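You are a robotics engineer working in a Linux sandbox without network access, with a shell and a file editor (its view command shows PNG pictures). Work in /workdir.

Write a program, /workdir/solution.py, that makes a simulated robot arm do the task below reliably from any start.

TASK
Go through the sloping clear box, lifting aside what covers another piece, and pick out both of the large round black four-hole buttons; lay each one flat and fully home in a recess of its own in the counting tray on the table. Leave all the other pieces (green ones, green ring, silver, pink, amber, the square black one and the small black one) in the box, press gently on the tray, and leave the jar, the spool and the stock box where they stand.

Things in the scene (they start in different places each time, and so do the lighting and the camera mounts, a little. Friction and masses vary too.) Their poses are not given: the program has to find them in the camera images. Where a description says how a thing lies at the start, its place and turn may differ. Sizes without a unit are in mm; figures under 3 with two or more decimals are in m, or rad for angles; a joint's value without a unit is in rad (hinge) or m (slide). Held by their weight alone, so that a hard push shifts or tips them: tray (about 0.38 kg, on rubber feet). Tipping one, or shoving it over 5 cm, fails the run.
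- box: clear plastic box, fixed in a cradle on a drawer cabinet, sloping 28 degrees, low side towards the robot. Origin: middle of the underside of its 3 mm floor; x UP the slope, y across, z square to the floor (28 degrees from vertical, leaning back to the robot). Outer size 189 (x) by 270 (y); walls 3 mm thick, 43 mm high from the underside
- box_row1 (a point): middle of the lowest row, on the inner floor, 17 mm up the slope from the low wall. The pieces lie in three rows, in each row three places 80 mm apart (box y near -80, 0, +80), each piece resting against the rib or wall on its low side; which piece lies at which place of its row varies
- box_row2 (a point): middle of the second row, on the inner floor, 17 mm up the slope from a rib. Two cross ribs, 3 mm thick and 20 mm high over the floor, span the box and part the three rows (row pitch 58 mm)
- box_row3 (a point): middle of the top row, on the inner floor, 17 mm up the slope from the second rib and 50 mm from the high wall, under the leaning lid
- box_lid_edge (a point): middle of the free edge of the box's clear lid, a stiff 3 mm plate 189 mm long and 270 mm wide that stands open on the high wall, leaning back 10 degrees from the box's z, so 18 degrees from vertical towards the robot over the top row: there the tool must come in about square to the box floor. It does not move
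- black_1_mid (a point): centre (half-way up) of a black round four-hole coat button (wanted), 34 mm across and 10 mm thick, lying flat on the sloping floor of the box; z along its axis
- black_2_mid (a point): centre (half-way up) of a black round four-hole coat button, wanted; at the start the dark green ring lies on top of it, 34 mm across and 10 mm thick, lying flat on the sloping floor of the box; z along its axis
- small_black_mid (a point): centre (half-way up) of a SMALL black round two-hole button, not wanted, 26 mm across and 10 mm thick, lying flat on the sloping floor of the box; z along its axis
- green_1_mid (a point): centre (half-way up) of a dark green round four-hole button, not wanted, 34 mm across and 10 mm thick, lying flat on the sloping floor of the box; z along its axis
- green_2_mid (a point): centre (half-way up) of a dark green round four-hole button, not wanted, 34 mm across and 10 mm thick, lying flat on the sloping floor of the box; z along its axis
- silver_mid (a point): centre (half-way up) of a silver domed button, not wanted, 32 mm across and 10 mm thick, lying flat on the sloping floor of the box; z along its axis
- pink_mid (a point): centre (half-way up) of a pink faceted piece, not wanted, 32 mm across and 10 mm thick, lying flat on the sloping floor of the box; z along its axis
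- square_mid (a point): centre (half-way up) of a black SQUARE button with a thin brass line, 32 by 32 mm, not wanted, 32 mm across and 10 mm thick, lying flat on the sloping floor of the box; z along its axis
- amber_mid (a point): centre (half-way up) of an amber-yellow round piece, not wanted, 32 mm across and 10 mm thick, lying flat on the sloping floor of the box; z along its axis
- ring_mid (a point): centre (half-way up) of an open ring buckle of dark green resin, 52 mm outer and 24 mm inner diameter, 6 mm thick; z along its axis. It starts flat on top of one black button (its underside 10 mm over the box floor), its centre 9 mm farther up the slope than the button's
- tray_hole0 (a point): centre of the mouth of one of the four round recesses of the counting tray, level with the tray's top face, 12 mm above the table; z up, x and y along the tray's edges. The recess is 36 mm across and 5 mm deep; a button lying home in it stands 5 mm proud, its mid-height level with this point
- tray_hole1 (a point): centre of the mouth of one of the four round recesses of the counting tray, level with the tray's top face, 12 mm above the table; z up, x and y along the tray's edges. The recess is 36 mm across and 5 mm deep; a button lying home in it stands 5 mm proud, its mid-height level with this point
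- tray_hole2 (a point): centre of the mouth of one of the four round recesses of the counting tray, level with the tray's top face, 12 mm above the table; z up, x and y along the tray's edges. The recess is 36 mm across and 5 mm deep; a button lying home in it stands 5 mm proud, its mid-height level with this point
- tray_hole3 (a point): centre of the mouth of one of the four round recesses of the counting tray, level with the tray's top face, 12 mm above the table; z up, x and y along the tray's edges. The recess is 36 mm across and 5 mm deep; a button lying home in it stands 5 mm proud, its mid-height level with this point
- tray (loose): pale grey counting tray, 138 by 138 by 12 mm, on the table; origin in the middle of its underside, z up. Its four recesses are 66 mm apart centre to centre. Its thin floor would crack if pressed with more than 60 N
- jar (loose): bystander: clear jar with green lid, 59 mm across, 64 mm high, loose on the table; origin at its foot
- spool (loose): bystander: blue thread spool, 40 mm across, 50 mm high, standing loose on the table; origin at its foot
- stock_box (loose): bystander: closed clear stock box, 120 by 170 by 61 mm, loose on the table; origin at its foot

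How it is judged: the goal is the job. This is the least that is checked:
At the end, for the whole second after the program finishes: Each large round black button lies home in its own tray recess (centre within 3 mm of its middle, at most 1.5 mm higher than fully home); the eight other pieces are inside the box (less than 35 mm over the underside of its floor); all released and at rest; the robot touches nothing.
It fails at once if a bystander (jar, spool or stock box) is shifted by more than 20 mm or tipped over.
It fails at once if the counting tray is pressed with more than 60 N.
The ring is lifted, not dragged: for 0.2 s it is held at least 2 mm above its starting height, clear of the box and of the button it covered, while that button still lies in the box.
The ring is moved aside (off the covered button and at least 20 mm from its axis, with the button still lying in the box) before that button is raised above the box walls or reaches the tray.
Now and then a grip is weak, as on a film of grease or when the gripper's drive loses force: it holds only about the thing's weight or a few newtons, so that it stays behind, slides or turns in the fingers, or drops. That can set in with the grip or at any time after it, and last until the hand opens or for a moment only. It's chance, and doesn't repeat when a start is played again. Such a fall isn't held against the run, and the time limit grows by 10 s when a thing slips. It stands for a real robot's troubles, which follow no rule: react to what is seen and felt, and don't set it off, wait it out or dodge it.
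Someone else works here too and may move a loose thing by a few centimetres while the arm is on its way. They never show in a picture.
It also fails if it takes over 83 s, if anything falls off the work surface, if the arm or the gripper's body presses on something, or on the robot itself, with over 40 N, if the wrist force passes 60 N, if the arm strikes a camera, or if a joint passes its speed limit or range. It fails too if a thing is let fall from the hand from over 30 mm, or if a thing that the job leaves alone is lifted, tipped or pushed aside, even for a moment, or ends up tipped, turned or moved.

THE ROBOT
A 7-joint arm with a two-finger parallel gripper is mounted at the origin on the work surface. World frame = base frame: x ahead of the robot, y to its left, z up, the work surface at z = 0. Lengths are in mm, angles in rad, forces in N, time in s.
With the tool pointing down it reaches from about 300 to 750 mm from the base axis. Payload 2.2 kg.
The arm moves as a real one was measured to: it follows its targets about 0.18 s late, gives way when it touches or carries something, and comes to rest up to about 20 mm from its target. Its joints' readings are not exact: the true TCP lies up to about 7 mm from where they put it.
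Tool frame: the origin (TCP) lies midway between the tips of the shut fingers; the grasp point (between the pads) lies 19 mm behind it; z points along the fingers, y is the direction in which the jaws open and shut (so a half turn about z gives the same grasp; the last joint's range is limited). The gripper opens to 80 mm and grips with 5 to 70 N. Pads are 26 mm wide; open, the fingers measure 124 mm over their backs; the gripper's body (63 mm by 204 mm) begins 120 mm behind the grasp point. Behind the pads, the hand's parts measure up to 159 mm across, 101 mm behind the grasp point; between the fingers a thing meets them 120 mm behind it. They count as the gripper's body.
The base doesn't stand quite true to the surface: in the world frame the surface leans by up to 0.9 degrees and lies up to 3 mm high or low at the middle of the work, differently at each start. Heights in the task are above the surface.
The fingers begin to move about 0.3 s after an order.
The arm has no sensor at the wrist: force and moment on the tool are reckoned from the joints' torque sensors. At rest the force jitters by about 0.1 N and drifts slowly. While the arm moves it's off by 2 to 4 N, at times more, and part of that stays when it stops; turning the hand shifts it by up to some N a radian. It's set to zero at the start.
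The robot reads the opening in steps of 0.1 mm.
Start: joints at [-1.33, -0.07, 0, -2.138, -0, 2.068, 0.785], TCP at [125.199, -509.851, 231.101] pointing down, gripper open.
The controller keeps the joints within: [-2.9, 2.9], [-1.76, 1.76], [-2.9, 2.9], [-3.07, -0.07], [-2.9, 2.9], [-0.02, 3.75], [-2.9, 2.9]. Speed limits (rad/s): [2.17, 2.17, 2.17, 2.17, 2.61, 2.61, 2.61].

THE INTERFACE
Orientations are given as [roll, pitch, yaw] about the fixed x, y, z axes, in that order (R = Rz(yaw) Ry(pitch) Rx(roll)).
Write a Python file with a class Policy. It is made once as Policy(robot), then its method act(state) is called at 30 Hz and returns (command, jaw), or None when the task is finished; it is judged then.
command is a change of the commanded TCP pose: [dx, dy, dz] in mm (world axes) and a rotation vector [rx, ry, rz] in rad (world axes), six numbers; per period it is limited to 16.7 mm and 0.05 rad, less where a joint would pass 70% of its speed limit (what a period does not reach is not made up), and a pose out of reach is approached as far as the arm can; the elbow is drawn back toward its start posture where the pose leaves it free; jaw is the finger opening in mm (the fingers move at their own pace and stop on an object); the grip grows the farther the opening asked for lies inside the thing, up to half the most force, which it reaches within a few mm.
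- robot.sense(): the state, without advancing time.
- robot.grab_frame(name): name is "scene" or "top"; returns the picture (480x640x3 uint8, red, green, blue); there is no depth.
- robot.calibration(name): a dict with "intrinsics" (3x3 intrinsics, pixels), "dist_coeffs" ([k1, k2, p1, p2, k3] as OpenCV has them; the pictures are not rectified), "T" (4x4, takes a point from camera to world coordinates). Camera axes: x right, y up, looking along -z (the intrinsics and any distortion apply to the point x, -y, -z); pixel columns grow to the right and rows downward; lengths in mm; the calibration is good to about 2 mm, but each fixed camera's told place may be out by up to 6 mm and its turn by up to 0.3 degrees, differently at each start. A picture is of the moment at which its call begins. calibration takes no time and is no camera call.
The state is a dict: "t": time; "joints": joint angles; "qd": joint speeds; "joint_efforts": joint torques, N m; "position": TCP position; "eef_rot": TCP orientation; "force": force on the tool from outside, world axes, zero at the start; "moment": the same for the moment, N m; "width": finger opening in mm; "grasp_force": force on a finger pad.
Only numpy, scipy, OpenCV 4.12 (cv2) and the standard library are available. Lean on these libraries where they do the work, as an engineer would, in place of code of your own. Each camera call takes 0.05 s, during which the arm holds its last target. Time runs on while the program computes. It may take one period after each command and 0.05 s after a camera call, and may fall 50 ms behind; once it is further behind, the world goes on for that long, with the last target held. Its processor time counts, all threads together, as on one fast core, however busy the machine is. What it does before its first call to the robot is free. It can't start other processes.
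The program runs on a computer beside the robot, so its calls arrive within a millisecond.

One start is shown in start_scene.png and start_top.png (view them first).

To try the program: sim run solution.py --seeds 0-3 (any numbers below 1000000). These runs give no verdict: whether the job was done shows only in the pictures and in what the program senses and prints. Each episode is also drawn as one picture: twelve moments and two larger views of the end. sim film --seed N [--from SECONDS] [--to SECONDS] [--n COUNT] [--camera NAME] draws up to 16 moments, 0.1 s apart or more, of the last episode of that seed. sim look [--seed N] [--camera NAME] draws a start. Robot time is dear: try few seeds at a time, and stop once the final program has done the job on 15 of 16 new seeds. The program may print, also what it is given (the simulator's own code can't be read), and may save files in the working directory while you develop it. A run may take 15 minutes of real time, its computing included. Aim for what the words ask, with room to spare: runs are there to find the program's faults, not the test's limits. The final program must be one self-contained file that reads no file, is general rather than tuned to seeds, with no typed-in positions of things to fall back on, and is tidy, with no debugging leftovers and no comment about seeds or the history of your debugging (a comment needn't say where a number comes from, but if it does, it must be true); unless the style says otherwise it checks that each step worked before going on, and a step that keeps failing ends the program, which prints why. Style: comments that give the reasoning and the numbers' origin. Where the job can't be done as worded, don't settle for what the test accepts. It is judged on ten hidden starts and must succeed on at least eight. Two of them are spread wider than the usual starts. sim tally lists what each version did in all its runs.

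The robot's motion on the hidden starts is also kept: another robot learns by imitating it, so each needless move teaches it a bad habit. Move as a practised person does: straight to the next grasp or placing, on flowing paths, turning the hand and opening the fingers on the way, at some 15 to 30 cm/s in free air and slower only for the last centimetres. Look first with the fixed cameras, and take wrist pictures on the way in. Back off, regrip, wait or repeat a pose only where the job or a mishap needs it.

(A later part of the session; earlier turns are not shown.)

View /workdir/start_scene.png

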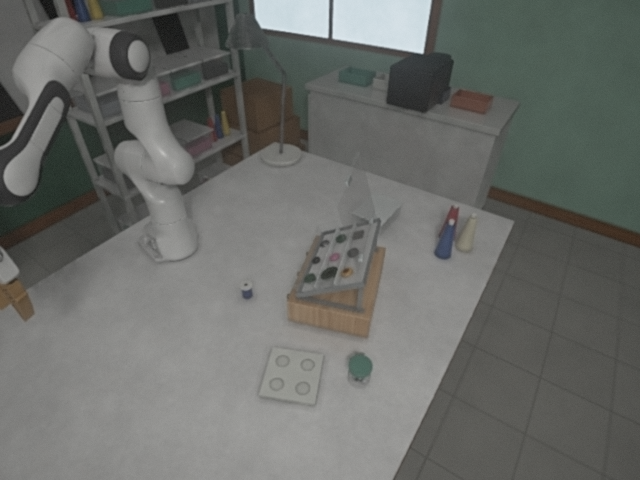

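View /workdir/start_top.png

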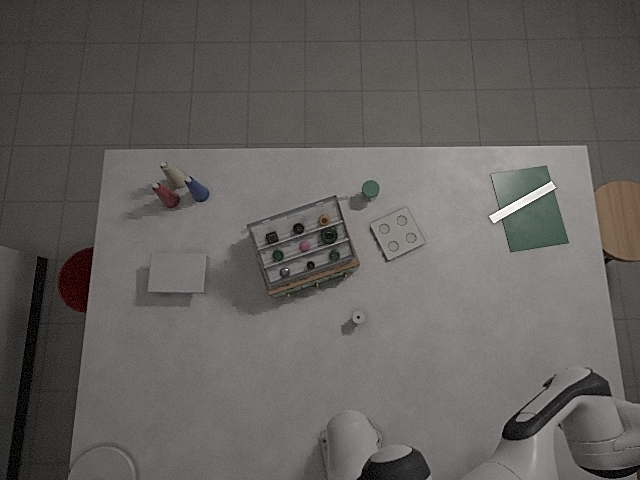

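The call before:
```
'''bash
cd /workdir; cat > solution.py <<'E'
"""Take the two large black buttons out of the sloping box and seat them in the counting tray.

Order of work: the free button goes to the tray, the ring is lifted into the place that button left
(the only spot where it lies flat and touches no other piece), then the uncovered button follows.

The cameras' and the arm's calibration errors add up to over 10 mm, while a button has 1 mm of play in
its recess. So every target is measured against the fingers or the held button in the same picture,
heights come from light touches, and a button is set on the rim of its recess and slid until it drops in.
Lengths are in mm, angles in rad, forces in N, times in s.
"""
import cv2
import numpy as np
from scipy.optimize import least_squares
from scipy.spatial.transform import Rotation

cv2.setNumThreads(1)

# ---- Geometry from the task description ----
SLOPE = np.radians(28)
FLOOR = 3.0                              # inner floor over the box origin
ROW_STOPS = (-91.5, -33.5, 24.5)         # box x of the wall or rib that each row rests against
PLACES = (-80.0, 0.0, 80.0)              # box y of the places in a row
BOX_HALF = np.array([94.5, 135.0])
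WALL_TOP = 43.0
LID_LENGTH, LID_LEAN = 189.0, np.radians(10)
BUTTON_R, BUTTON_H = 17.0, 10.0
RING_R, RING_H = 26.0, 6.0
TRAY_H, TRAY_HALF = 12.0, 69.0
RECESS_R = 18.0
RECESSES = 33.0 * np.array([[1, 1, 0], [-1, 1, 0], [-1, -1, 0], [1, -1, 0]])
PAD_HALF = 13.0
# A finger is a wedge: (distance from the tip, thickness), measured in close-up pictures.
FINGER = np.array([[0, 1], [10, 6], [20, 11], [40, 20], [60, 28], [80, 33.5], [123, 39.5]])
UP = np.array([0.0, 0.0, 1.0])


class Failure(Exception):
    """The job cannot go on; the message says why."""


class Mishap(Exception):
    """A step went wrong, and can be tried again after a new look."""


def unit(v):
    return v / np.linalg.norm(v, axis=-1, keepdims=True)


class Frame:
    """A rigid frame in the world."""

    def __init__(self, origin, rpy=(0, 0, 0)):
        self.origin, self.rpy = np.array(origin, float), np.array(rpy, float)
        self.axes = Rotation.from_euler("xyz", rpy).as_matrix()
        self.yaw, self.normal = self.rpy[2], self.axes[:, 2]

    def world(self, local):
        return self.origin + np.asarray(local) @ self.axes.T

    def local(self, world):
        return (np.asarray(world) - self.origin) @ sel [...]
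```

```text
seed 0: ran (38.16 s, 0.16 s of it while the program computed)
  peaks (forces smoothed over 0.04 s; joint_speed as a share of its limit): {'wrist_N': 28.66, 'joint_speed': 0.44}
  printed:
    0.00 survey [606.84, 109.67, 156.6] [0.09, -28.18, -0.23] [41.5, -80.25, 8.0] [-7.5, 80.49, 16.0] tray [514.68, -172.28, 15.84] 0.47 [0.61, 0.44] [11.67, 11.81]
    3.13 piece [-0.01, -0.43, -0.0] 0.46
    3.13 top [-1.9, 1.15] 0.29
    3.22 scene [-0.2, -2.55] 0.26
    3.30 offset [-3.94, 5.19, 2.69] 0.24
    4.40   t 0.0 37.39 0.97 138.72
    4.43   t 0.0 38.48 1.09 139.97
    4.47   t 0.49 37.6 1.04 141.24
    4.50   t 0.71 36.2 0.86 142.46
    4.53   t 1.93 32.64 0.62 143.61
    4.57   t 1.61 29.08 0.33 144.64
    4.60   t 1.2 24.58 0.07 145.53
    4.63   t 1.07 20.25 -0.14 146.27
    4.67   t 0.32 15.89 -0.25 146.88
    4.70   t 0.3 13.24 -0.25 147.37
    4.73   t 0.62 11.44 -0.14 147.78
    4.77   t 0.07 11.25 0.05 148.16
    4.80   t 0.04 11.97 0.28 148.54
    4.83   t -0.18 13.67 0.49 148.97
    4.87   t -0.44 16.29 0.66 149.47
    4.90   t 0.77 13.75 0.76 150.02
    4.93   t 4.06 2.0 0.81 150.32
    4.93 floor True [0.51, -0.18, -0.56]
    6.13 grip 30.37 18.8 [43.69, -80.37, 7.0]
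    6.13 held [-2.19, 0.0, -0.44]
    8.60 tray [-0.63, 0.52, 0.0] -0.54 0.39
    8.60 fingers [-0.42, 0.82, -0.0] 0.23
    8.60 button [2.1, -0.17, 0.0] 0.22
    9.08   t 0.0 -0.45 0.81 -33.75
    9.12   t 0.0 3.24 1.69 -33.71
    9.15   t 0.01 10.45 2.48 -33.48
    9.18   t 0.56 20.44 3.03 -32.96
    9.22   t 0.98 30.67 3.28 -32.11
    9.25   t 1.11 40.21 3.18 -30.93
    9.28   t 1.71 46.82 2.79 -29.49
    9.32   t 1.59 49.68 2.16 -27.88
    9.35   t 0.05 48.08 1.39 -26.26
    9.38   t -1.92 42.47 0.6 -24.76
    9.42   t -2.83 34.63 -0.11 -23.48
    9.45   t -2.63 25.13 -0.63 -22.49
    9.48   t -2.48 16.14 -0.9 -21.81
    9.52   t -2.38 9.38 -0.9 -21.4
    9.55   t -2.13 3.98 -0.67 -21.16
    9.58   t -1.47 3.31 -0.28 -21.03
    9.62   t -0.69 4.07 0.19 -20.9
    9.65   t 0.52 7.24 0.66 -20.71
    9.68   t 0.98 12.89 1.07 -20.37
    9.72   t 0.75 18.36 1.33 -19.85
    9.75   t 1.65 21.35 1.41 -19.17
    9.78   t 5.09 6.04 1.33 -18.66
    9.82   t 7.7 -1.57 1.42 -18.59
    9.82 rim True [0.84, 0.41, 0.88]
    9.82 tray [-0.0, 0.0, 0.0] -0.05 0.45
    9.82 fingers [-2.77, 0.65, -0.0] 0.25
    9.82 button [-0.23, -1.3, 0.0] 0.21
    9.82 way [-4.43, -0.38, -0.0]
    9.82   s [4.43, 0.38, 0.0] [-5.13, 4.97, -6.79]
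    9.90   s [4.44, 0.39, 0.01] [-5.13, 4.87, -7.52]
    9.93   s [4.44, 0.4, 0.01] [-5.12, 4.99, -7.71]
    9.97   s [4.42, 0.36, 0.03] [-4.84, 5.6, -7.71]
    10.00   s [4.39, 0.33, 0.04] [-4.67, 6.12, -7.42]
    10.03   s [4.38, 0.31, 0.04] [-5.62, 5.82, -7.1]
    10.07   s [4.38, 0.3, 0.04] [-5.26, 5.3, -7.44]
    10.10   s [4.37, 0.28, 0.05] [-5.59, 4.6, -8.29]
    10.13   s [4.37, 0.27, 0.04] [-5.03, 3.99, -7.96]
    10.17   s [4.37, 0.27, 0.04] [-5.02, 3.87, -7.81]
    10.20   s [4.37, 0.25, 0.04] [-5.05, 4.5, -7.49]
    10.23   s [4.37, 0.24, 0.04] [-4.45, 4.62, -7.37]
    10.27   s [4.37, 0.24, 0.04] [-4.38, 4.69, -7.4]
    10.30   s [4.36, 0.23, 0.04] [-4.28, 4.59, -7.56]
    10.33   s [4.36, 0.23, 0.04] [-4.32, 4.55, -7.68]
    10.37   s [4.33, 0.21, 0.06] [-4.44, 4.92, -8.01]
    10.40   s [4.32, 0.21, 0.07] [-4.39, 4.57, -7.82]
    10.43   s [4.3, 0.22, 0.08] [-4.14, 4.66, -7.59]
    10.47   s [4.28, 0.2, 0.07] [-3.98, 4.27, -7.44]
    10.50   s [4.25, 0.21, 0.07] [-3.84, 4.38, -7.09]
    10.53   s [4.24, 0.21, 0.05] [-3.64, 4.55, -6.72]
    10.57   s [4.21, 0.21, 0.04] [-3.2, 4.41, -6.57]
    10.60   s [4.18, 0.21, 0.03] [-2.87, 4.23, -6.56]
    10.63   s [4.15, 0.22, 0.02] [-2.38, 4.29, -6.33]
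    10.67   s [4.11, 0.23, 0.01] [-1.79, 4.13, -6.24]
    10.70   s [4.1, 0.24, 0.0] [-1.78, 3.97, -6.11]
    10.73   s [4.09, 0.22, 0.0] [-1.85, 4.28, -6.08]
    10.77   s [4.07, 0.21, 0.0] [-1.96, 4.3, -6.16]
    10.80   s [4.01, 0.19, 0.02] [-1.67, 4.25, -6.2]
    10.83   s [3.95, 0.19, 0.02] [-1.51, 4.26, -6.52]
    10.87   s [3.86, 0.17, 0.03] [-1.71, 4.29, -6.42]
    10.90   s [3.76, 0.15, 0.04] [-1.34, 3.97, -5.86]
    10.93   s [3.64, 0.12, 0.05] [-1.3, 4.16, -4.89]
    10.97   s [3.52, 0.09, 0.06] [-0.64, 3.78, -4.68]
    11.00   s [3.37, 0.06, 0.07] [-0.49, 3.66, -4.07]
    11.03   s [3.13, 0.03, 0.1] [-0.5, 3.93, -4.09]
    11.07   s [2.8, -0.04, 0.12] [-0.67, 4.31, -4.15]
    11.10   s [2.38, -0.12, 0.15] [-0.42, 5.1, -3.52]
    11.13   s [1.93, -0.21, 0.16] [-0.73, 5.31, -3.6]
    11.17   s [1.51, -0.29, 0.16] [-0.66, 5.44, -2.32]
    11.20   s [1.23, -0.28, 0.17] [-0.44, 5.12, -1.95]
    11.23   s [1.07, -0.25, 0.19] [-0.62, 5.03, -2.05]
    11.27   s [0.91, -0.19, 0.21] [-0.98, 5.3, -2.0]
    11.30   s [0.84, -0.15, 0.24] [-1.13, 5.28, -1.97]
    11.33   s [0.84, -0.14, 0.24] [-1.11, 5.36, -1.67]
    11.37   s [0.83, -0.14, 0.26] [-1.3, 5.39, -1.93]
    11.40   s [0.83, -0.13, 0.27] [-1.28, 5.11, -2.03]
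    11.43   s [0.82, -0.12, 0.28] [-1.22, 4.78, -1.78]
    11.47   s [0.83, -0.11, 0.28] [-1.26, 4.93, -1.69]
    11.50   s [0.82, -0.11, 0.29] [-1.33, 4.78, -1.69]
    11.53   s [0.83, -0.09, 0.29] [-1.32, 4.62, -2.09]
    11.57   s [0.82, -0.09, 0.3] [-1.26, 4.4, -1.76]
    11.60   s [0.82, -0.08, 0.3] [-1.33, 4.44, -2.0]
    11.63   s [0.82, -0.08, 0.3] [-1.39, 4.45, -2.12]
    11.67   s [0.83, -0.07, 0.3] [-1.33, 4.36, -1.98]
    11.70   s [0.83, -0.07, 0.31] [-1.12, 4.2, -1.96]
    11.73   s [0.82, -0.06, 0.31] [-0.8, 4.14, -2.08]
    11.77   s [0.82, -0.06, 0.31] [-0.96, 4.3, -2.03]
    11.80   s [0.82, -0.05, 0.31] [-0.65, 3.81, -1.93]
    11.83   s [0.81, -0.06, 0.31] [-0.57, 3.95, -1.8]
    11.87   s [0.8, -0.06, 0.31] [-0.59, 4.01, -1.56]
    11.90   s [0.78, -0.05, 0.32] [0.04, 3.79, -1.75]
    11.93   s [0.69, -0.03, 0.34] [-0.09, 3.36, -1.99]
    11.97   s [0.59, 0.0, 0.35] [-0.05, 3.56, -1.48]
    12.00   s [-0.09, 0.21, 0.61] [-1.09, 4.84, 1.55]
    12.03   s [-1.42, 0.56, 1.27] [-0.95, 4.24, 1.42]
    12.07   s [-2.47, 0.69, 1.89] [-0.57, 3.62, 0.63]
    12.10 drop [-3.17, 0.64, 2.36]
    12.43 released [-4.33, 0.63, 3.53]
    15.10 piece [0.61, 0.26, 0.0] 0.31
    15.10 top [0.4, 0.5] 0.46
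    15.18 scene [-0.25, 0.0] 0.22
    15.27 offset [-2.84, 4.28, 2.54] 0.55
    17.57 grip 40.05 0.85 [-6.47, 80.69, 10.62]
    21.47 piece [-1.46, 2.73, 0.0] 0.2
    21.47 top [3.1, -0.95] 0.37
    21.55 scene [-0.15, -0.1] 0.22
    21.63 offset [-0.57, -3.99, 9.04] 1.62
    22.70   t 0.0 7.86 7.68 134.37
    22.73   t 0.0 12.21 8.92 134.75
    22.77   t 2.77 11.99 9.84 135.16
    22.80   t 3.68 6.89 10.59 135.5
    22.83   t 11.33 3.01 11.31 135.67
    22.83 floor True [2.23, -2.92, 18.1]
    24.57 grip 22.02 1.43 [-14.91, 80.76, 24.68]
    24.57 held [-1.59, 0.0, -1.43]
    27.63 tray [-3.79, 3.92, 0.0] -1.49 0.16
    27.63 fingers [0.41, 8.1, 0.0] 0.27
    27.63 button [-20.88, 1.63, 0.0] 0.1
    28.08   t 0.0 -7.67 -1.36 -25.01
    28.12   t 0.0 -9.64 -0.31 -25.28
    28.15   t 0.01 -6.57 0.78 -25.56
    28.18   t -0.69 -0.03 1.81 -25.66
    28.22   t -1.11 9.53 2.63 -25.49
    28.25   t -1.31 20.39 3.18 -24.98
    28.28   t -0.45 28.98 3.41 -24.16
    28.32   t 0.64 35.92 3.35 -23.08
    28.35   t 1.18 39.39 3.08 -21.84
    28.38   t 0.96 40.63 2.68 -20.51
    28.42   t 0.64 40.14 2.18 -19.18
    28.45   t -0.64 38.23 1.65 -17.88
    28.48   t -0.88 37.0 1.11 -16.64
    28.52   t 1.8 35.48 0.59 -15.49
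    28.55   t 6.95 11.98 0.12 -14.65
    28.58   t 9.19 -13.24 -0.08 -14.67
    28.58 rim True [-3.43, 0.83, 4.3]
    28.58 tray [0.0, 0.0, 0.0] 0.0 0.0
    28.58 fingers [7.35, 8.2, 0.0] 0.1
    28.58 button [6.1, -0.53, -0.0] 0.09
    28.58 way [-3.09, 1.99, 0.0]
    28.58   s [3.09, -1.99, -0.0] [-8.16, 6.48, -7.12]
    28.67   s [3.85, -2.42, -0.63] [-6.42, 3.49, -3.5]
    28.70   s [3.94, -2.55, -0.66] [-6.56, 3.41, -3.3]
    28.73   s [3.9, -2.46, -0.5] [-6.93, 3.04, -4.2]
    28.77   s [3.84, -2.26, -0.29] [-6.52, 1.83, -6.36]
    28.80   s [3.79, -2.21, -0.23] [-6.78, 1.57, -6.27]
    28.83   s [3.73, -2.21, -0.2] [-7.07, 1.9, -6.12]
    28.87   s [3.67, -2.19, -0.16] [-6.77, 2.24, -6.81]
    28.90   s [3.62, -2.17, -0.13] [-5.82, 2.56, -7.49]
    28.93   s [3.57, -2.14, -0.1] [-5.08, 2.45, -7.77]
    28.97   s [3.56, -2.15, -0.15] [-5.25, 2.58, -7.58]
    29.00   s [3.58, -2.15, -0.22] [-4.87, 2.72, -6.99]
    29.03   s [3.58, -2.17, -0.27] [-5.18, 2.89, -6.66]
    29.07   s [3.57, -2.17, -0.29] [-4.78, 2.68, -6.3]
    29.10   s [3.55, -2.15, -0.3] [-4.32, 3.0, -6.31]
    29.13   s [3.53, -2.11, -0.32] [-4.31, 2.85, -6.36]
    29.17   s [3.51, -2.08, -0.34] [-4.15, 2.98, -5.82]
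    29.20   s [3.47, -2.05, -0.35] [-4.01, 2.68, -5.68]
    29.23   s [3.44, -2.04, -0.36] [-3.82, 2.71, -5.17]
    29.27   s [3.41, -2.02, -0.36] [-3.36, 2.34, -5.03]
    29.30   s [3.38, -2.0, -0.37] [-3.19, 2.28, -4.73]
    29.33   s [3.33, -1.96, -0.36] [-3.15, 2.1, -5.14]
    29.37   s [3.29, -1.95, -0.38] [-3.0, 1.92, -4.9]
    29.40   s [3.25, -1.93, -0.37] [-2.84, 1.96, -4.24]
    29.43   s [3.22, -1.91, -0.38] [-2.47, 1.63, -4.18]
    29.47   s [3.18, -1.89, -0.38] [-2.06, 1.35, -3.84]
    29.50   s [3.14, -1.87, -0.38] [-2.02, 1.7, -3.98]
    29.53   s [3.1, -1.84, -0.39] [-2.57, 1.51, -3.62]
    29.57   s [3.06, -1.81, -0.4] [-2.45, 1.39, -4.04]
    29.60   s [3.01, -1.78, -0.4] [-2.22, 1.55, -3.05]
    29.63   s [2.97, -1.75, -0.42] [-1.69, 1.11, -2.67]
    29.67   s [2.91, -1.73, -0.42] [-1.15, 0.66, -2.44]
    29.70   s [2.84, -1.68, -0.42] [-0.52, 0.27, -2.17]
    29.73   s [2.79, -1.62, -0.43] [-0.79, -0.23, -2.48]
    29.77   s [2.71, -1.56, -0.44] [-0.79, -0.32, -2.34]
    29.80   s [2.61, -1.49, -0.45] [-1.05, -0.61, -2.64]
    29.83   s [2.38, -1.27, -0.42] [-0.84, -0.71, -2.8]
    29.87   s [2.12, -0.96, -0.41] [-1.21, -0.17, -3.33]
    29.90   s [1.87, -0.61, -0.43] [-2.07, -0.44, -2.65]
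    29.93   s [1.63, -0.27, -0.44] [-1.76, -0.04, -3.29]
    29.97   s [1.48, -0.02, -0.44] [-2.05, -0.09, -3.73]
    30.00   s [1.46, 0.06, -0.41] [-1.48, -0.59, -3.74]
    30.03   s [1.41, 0.04, -0.35] [-0.83, -0.44, -4.14]
    30.07   s [1.38, 0.03, -0.31] [-0.39, -0.06, -4.29]
    30.10   s [1.36, 0.05, -0.27] [-0.55, -0.1, -4.68]
    30.13   s [1.34, 0.07, -0.25] [-0.84, -0.81, -5.32]
    30.17   s [1.31, 0.06, -0.22] [-0.39, -1.14, -5.14]
    30.20   s [1.3, 0.05, -0.21] [-0.92, -0.91, -5.18]
    30.23   s [1.31, 0.02, -0.22] [-1.03, -0.81, -5.3]
    30.27   s [1.32, -0.02, -0.24] [-0.95, -0.51, -5.67]
    30.30   s [1.32, -0.03, -0.23] [-0.62, -0.51, -5.53]
    30.33   s [1.31, -0.04, -0.25] [-0.26, -0.4, -5.28]
    30.37   s [1.29, -0.05, -0.28] [-0.12, -0.7, -4.79]
    30.40   s [1.26, -0.06, -0.31] [0.11, -0.71, -4.5]
    30.43   s [1.24, -0.06, -0.36] [0.7, -0.59, -4.39]
    30.47   s [1.2, -0.08, -0.38] [0.97, -0.69, -4.24]
    30.50   s [1.18, -0.09, -0.38] [0.99, -0.72, -4.23]
    30.53   s [1.14, -0.1, -0.34] [1.17, -0.24, -4.56]
    30.57   s [1.12, -0.12, -0.32] [1.31, -0.15, -4.63]
    30.60   s [1.09, -0.13, -0.28] [1.52, -0.36, -5.1]
    30.63   s [1.07, -0.15, -0.28] [1.52, -0.11, -5.05]
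    30.67   s [1.07, -0.18, -0.3] [1.45, -0.02, -4.99]
    30.70   s [1.08, -0.21, -0.35] [1.62, -0.04, -4.91]
    30.73   s [1.06, -0.24, -0.36] [1.34, 0.23, -4.91]
    30.77   s [1.05, -0.27, -0.37] [1.37, 0.61, -4.96]
    30.80   s [1.04, -0.28, -0.38] [1.65, 0.54, -4.89]
    30.83   s [1.03, -0.3, -0.4] [1.8, 0.4, -5.38]
    30.87   s [1.03, -0.32, -0.41] [1.82, 0.81, -5.19]
    30.90   s [1.01, -0.34, -0.42] [1.32, 1.04, -5.44]
    30.93   s [0.86, -0.38, -0.4] [0.88, 1.37, -5.2]
    30.97   s [0.75, -0.39, -0.41] [0.96, 1.78, -4.75]
    31.00   s [0.65, -0.4, -0.42] [1.67, 1.66, -4.9]
    31.03   s [0.55, -0.39, -0.42] [1.94, 1.91, -4.66]
    31.07   s [0.42, -0.39, -0.41] [1.8, 1.98, -4.5]
    31.10   s [0.26, -0.38, -0.4] [1.2, 1.75, -5.14]
    31.13   s [0.06, -0.37, -0.4] [1.98, 1.24, -5.15]
    31.17   s [-0.17, -0.35, -0.4] [1.94, 1.13, -4.8]
    31.20   s [-0.44, -0.32, -0.4] [1.94, 1.08, -4.34]
    31.23   s [-0.7, -0.28, -0.4] [2.26, 1.19, -3.63]
    31.27   s [-0.94, -0.23, -0.4] [2.75, 0.61, -3.22]
    31.30   s [-1.15, -0.17, -0.41] [2.49, 0.64, -3.39]
    31.33   s [-1.35, -0.11, -0.41] [2.46, 0.75, -3.79]
    31.37   s [-1.52, -0.03, -0.39] [2.24, 0.82, -3.79]
    31.40   s [-1.66, 0.06, -0.36] [2.27, 0.12, -3.72]
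    31.43   s [-1.76, 0.12, -0.31] [2.16, 0.18, -3.99]
    31.47   s [-1.76, 0.17, -0.3] [1.82, 0.06, -4.1]
    31.50   s [-1.76, 0.2, -0.28] [2.07, 0.08, -4.24]
    31.53   s [-1.76, 0.23, -0.26] [1.73, -0.23, -4.46]
    31.57   s [-1.75, 0.26, -0.27] [1.68, -0.19, -4.29]
    31.60   s [-1.74, 0.29, -0.31] [1.64, -0.19, -4.05]
    31.63   s [-1.77, 0.35, -0.36] [1.17, 0.04, -4.43]
    31.67   s [-1.94, 0.56, -0.37] [1.58, -0.54, -3.93]
    31.70   s [-2.14, 0.81, -0.38] [1.35, -1.0, -3.66]
    31.73   s [-2.29, 1.05, -0.41] [1.28, -0.57, -3.85]
    31.77   s [-2.42, 1.27, -0.47] [0.03, -0.71, -3.07]
    31.80   s [-2.54, 1.48, -0.53] [0.54, -0.05, -3.7]
    31.83   s [-2.67, 1.71, -0.59] [0.32, -1.08, -3.21]
    31.87   s [-2.78, 1.94, -0.61] [0.55, -0.62, -2.84]
    31.90   s [-2.82, 2.1, -0.61] [0.92, -0.63, -2.97]
    31.93   s [-2.77, 2.14, -0.61] [0.42, -0.96, -2.88]
    31.97   s [-2.69, 2.09, -0.61] [0.09, -0.48, -2.92]
    32.00   s [-2.63, 2.07, -0.58] [-0.63, -0.74, -3.32]
    32.03   s [-2.57, 2.06, -0.56] [-0.86, -0.73, -3.88]
    32.07   s [-2.51, 2.06, -0.56] [-1.38, -0.35, -4.0]
    32.10   s [-2.45, 2.06, -0.57] [-1.51, -0.3, -3.85]
    32.13   s [-2.38, 2.03, -0.57] [-1.59, 0.08, -4.2]
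    32.17   s [-2.33, 2.02, -0.56] [-2.19, 0.81, -4.64]
    32.20   s [-2.26, 2.01, -0.55] [-2.71, 0.79, -4.44]
    32.23   s [-2.21, 1.98, -0.54] [-3.36, 0.99, -4.42]
    32.27   s [-2.15, 1.96, -0.55] [-3.22, 1.03, -5.16]
    32.30   s [-2.09, 1.93, -0.55] [-3.73, 0.97, -5.01]
    32.33   s [-2.05, 1.89, -0.55] [-4.5, 1.52, -5.12]
    32.37   s [-2.0, 1.85, -0.54] [-5.21, 1.59, -5.63]
    32.40   s [-1.93, 1.8, -0.54] [-5.34, 1.35, -5.37]
    32.43   s [-1.86, 1.74, -0.53] [-5.44, 1.96, -4.95]
    32.47   s [-1.78, 1.69, -0.51] [-6.34, 2.6, -5.24]
    32.50   s [-1.71, 1.62, -0.49] [-6.72, 3.08, -5.34]
    32.53   s [-1.69, 1.58, -0.47] [-6.39, 3.53, -5.39]
    32.57   s [-1.68, 1.54, -0.48] [-6.27, 3.8, -5.63]
    32.60   s [-1.64, 1.5, -0.5] [-6.09, 4.49, -5.59]
    32.63   s [-1.62, 1.43, -0.5] [-6.17, 5.09, -5.83]
    32.67   s [-1.57, 1.37, -0.49] [-6.2, 5.36, -6.13]
    32.70   s [-1.54, 1.32, -0.46] [-6.7, 5.29, -6.63]
    32.73   s [-1.51, 1.26, -0.45] [-7.09, 5.4, -7.12]
    32.77   s [-1.52, 1.22, -0.44] [-7.02, 5.92, -7.5]
    32.80   s [-1.54, 1.17, -0.44] [-7.05, 6.35, -7.33]
    32.83   s [-1.55, 1.13, -0.44] [-7.42, 6.76, -7.56]
    32.87   s [-1.57, 1.1, -0.43] [-7.43, 7.04, -7.58]
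    32.90   s [-1.59, 1.07, -0.43] [-7.51, 7.36, -7.68]
    32.93   s [-1.6, 1.03, -0.43] [-7.38, 7.77, -7.87]
    32.97   s [-1.62, 0.99, -0.42] [-7.22, 7.84, -7.86]
    33.00   s [-1.64, 0.97, -0.41] [-7.17, 7.77, -8.25]
    33.03   s [-1.66, 0.94, -0.4] [-7.2, 7.96, -8.18]
    33.07   s [-1.67, 0.91, -0.4] [-7.15, 8.09, -8.42]
    33.10   s [-1.67, 0.87, -0.39] [-7.29, 8.2, -8.5]
    33.13   s [-1.64, 0.82, -0.4] [-7.41, 8.2, -8.13]
    33.17   s [-1.6, 0.72, -0.42] [-6.94, 7.79, -7.99]
    33.20   s [-1.44, 0.42, -0.48] [-6.66, 8.1, -7.8]
    33.23   s [-1.22, -0.05, -0.57] [-6.17, 8.09, -6.31]
    33.27   s [-0.99, -0.68, -0.67] [-5.71, 6.9, -4.6]
    33.30   s [-0.78, -1.4, -0.73] [-5.06, 5.78, -4.6]
    33.33   s [-0.61, -2.09, -0.71] [-4.97, 5.19, -4.32]
    33.37   s [-0.49, -2.58, -0.6] [-4.94, 5.36, -5.68]
    33.40   s [-0.42, -2.76, -0.42] [-5.81, 5.89, -7.18]
    33.43   s [-0.37, -2.64, -0.26] [-5.94, 5.78, -8.34]
    33.47   s [-0.35, -2.52, -0.21] [-6.63, 5.27, -7.8]
    33.50   s [-0.38, -2.52, -0.27] [-6.81, 4.92, -7.15]
    33.53   s [-0.42, -2.54, -0.32] [-6.92, 5.19, -6.51]
    33.57   s [-0.45, -2.55, -0.3] [-6.38, 5.28, -6.35]
    33.60   s [-0.46, -2.51, -0.26] [-5.95, 5.19, -6.49]
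    33.63   s [-0.47, -2.47, -0.24] [-6.4, 4.66, -6.08]
    33.67   s [-0.5, -2.42, -0.25] [-5.82, 4.48, -5.96]
    33.70   s [-0.54, -2.4, -0.28] [-5.71, 3.84, -5.98]
    33.73   s [-0.59, -2.36, -0.27] [-6.05, 3.82, -5.75]
    33.77   s [-0.61, -2.31, -0.26] [-5.68, 3.33, -5.53]
    33.80   s [-0.62, -2.26, -0.26] [-5.51, 3.07, -5.81]
    33.83   s [-0.64, -2.22, -0.27] [-5.25, 2.81, -6.01]
    33.87   s [-0.65, -2.18, -0.28] [-5.48, 3.08, -6.46]
    33.90   s [-0.67, -2.12, -0.29] [-4.9, 3.02, -6.62]
    33.93   s [-0.68, -2.06, -0.29] [-4.88, 2.95, -6.18]
    33.97   s [-0.69, -2.02, -0.3] [-4.92, 2.72, -5.68]
    34.00   s [-0.7, -1.96, -0.29] [-4.46, 2.31, -5.52]
    34.03   s [-0.71, -1.89, -0.29] [-4.73, 2.12, -5.51]
    34.07   s [-0.73, -1.82, -0.3] [-4.68, 1.59, -5.26]
    34.10   s [-0.76, -1.75, -0.31] [-4.54, 1.14, -5.38]
    34.13   s [-0.78, -1.66, -0.33] [-4.43, 1.01, -5.26]
    34.17   s [-0.79, -1.59, -0.34] [-4.48, 0.38, -5.17]
    34.20   s [-0.76, -1.53, -0.34] [-4.52, 0.08, -4.94]
    34.23   s [-0.74, -1.48, -0.34] [-4.62, 0.08, -4.93]
    34.27   s [-0.72, -1.43, -0.34] [-4.51, -0.46, -4.92]
    34.30   s [-0.7, -1.38, -0.33] [-4.7, -0.76, -5.03]
    34.33   s [-0.68, -1.32, -0.33] [-4.49, -0.92, -4.64]
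    34.37   s [-0.66, -1.26, -0.33] [-3.84, -1.45, -4.58]
    34.40   s [-0.63, -1.17, -0.32] [-3.97, -1.22, -4.31]
    34.43   s [-0.52, -0.92, -0.32] [-3.61, -0.94, -5.01]
    34.47   s [-0.38, -0.55, -0.32] [-4.18, -0.99, -5.38]
    34.50   s [-0.18, -0.1, -0.33] [-4.34, -1.05, -6.04]
    34.53   s [0.03, 0.41, -0.33] [-4.93, -1.05, -6.06]
    34.57   s [0.23, 0.93, -0.32] [-4.95, -1.02, -6.78]
    34.60   s [0.43, 1.38, -0.32] [-4.95, -2.02, -5.8]
    34.63   s [0.58, 1.76, -0.32] [-5.33, -2.04, -6.22]
    34.67   s [0.69, 2.04, -0.33] [-5.67, -2.78, -7.22]
    34.70   s [0.76, 2.18, -0.33] [-5.96, -2.33, -7.17]
    34.73   s [0.82, 2.21, -0.36] [-5.81, -2.33, -6.94]
    34.77   s [0.82, 2.19, -0.38] [-5.65, -2.07, -6.5]
    34.80   s [0.82, 2.2, -0.41] [-5.43, -1.98, -6.43]
    34.83   s [0.82, 2.23, -0.46] [-5.4, -1.99, -6.17]
    34.87   s [0.83, 2.24, -0.5] [-5.24, -2.1, -5.6]
    34.90   s [0.85, 2.24, -0.5] [-5.4, -1.84, -5.55]
    34.93   s [0.88, 2.23, -0.48] [-5.18, -2.0, -5.42]
    34.97   s [0.92, 2.21, -0.46] [-5.33, -2.21, -5.34]
    35.00   s [0.95, 2.21, -0.46] [-5.94, -2.21, -5.25]
    35.03   s [0.99, 2.19, -0.47] [-6.33, -1.92, -5.14]
    35.07   s [1.02, 2.19, -0.47] [-6.2, -1.87, -4.93]
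    35.10   s [1.06, 2.19, -0.47] [-5.98, -2.06, -5.12]
    35.13   s [1.1, 2.19, -0.46] [-6.34, -1.93, -4.63]
    35.17   s [1.13, 2.17, -0.46] [-6.8, -1.4, -4.72]
    35.20   s [1.16, 2.16, -0.46] [-7.08, -1.1, -4.76]
    35.23   s [1.19, 2.16, -0.46] [-6.81, -1.08, -5.07]
    35.27 drop [1.23, 2.15, -0.45]
    35.60 released [1.29, 2.23, -0.43]
    /workdir/data/run000.pkl
seed 0 drawn, picture: /workdir/pics/film_10_0.png
1 run
```

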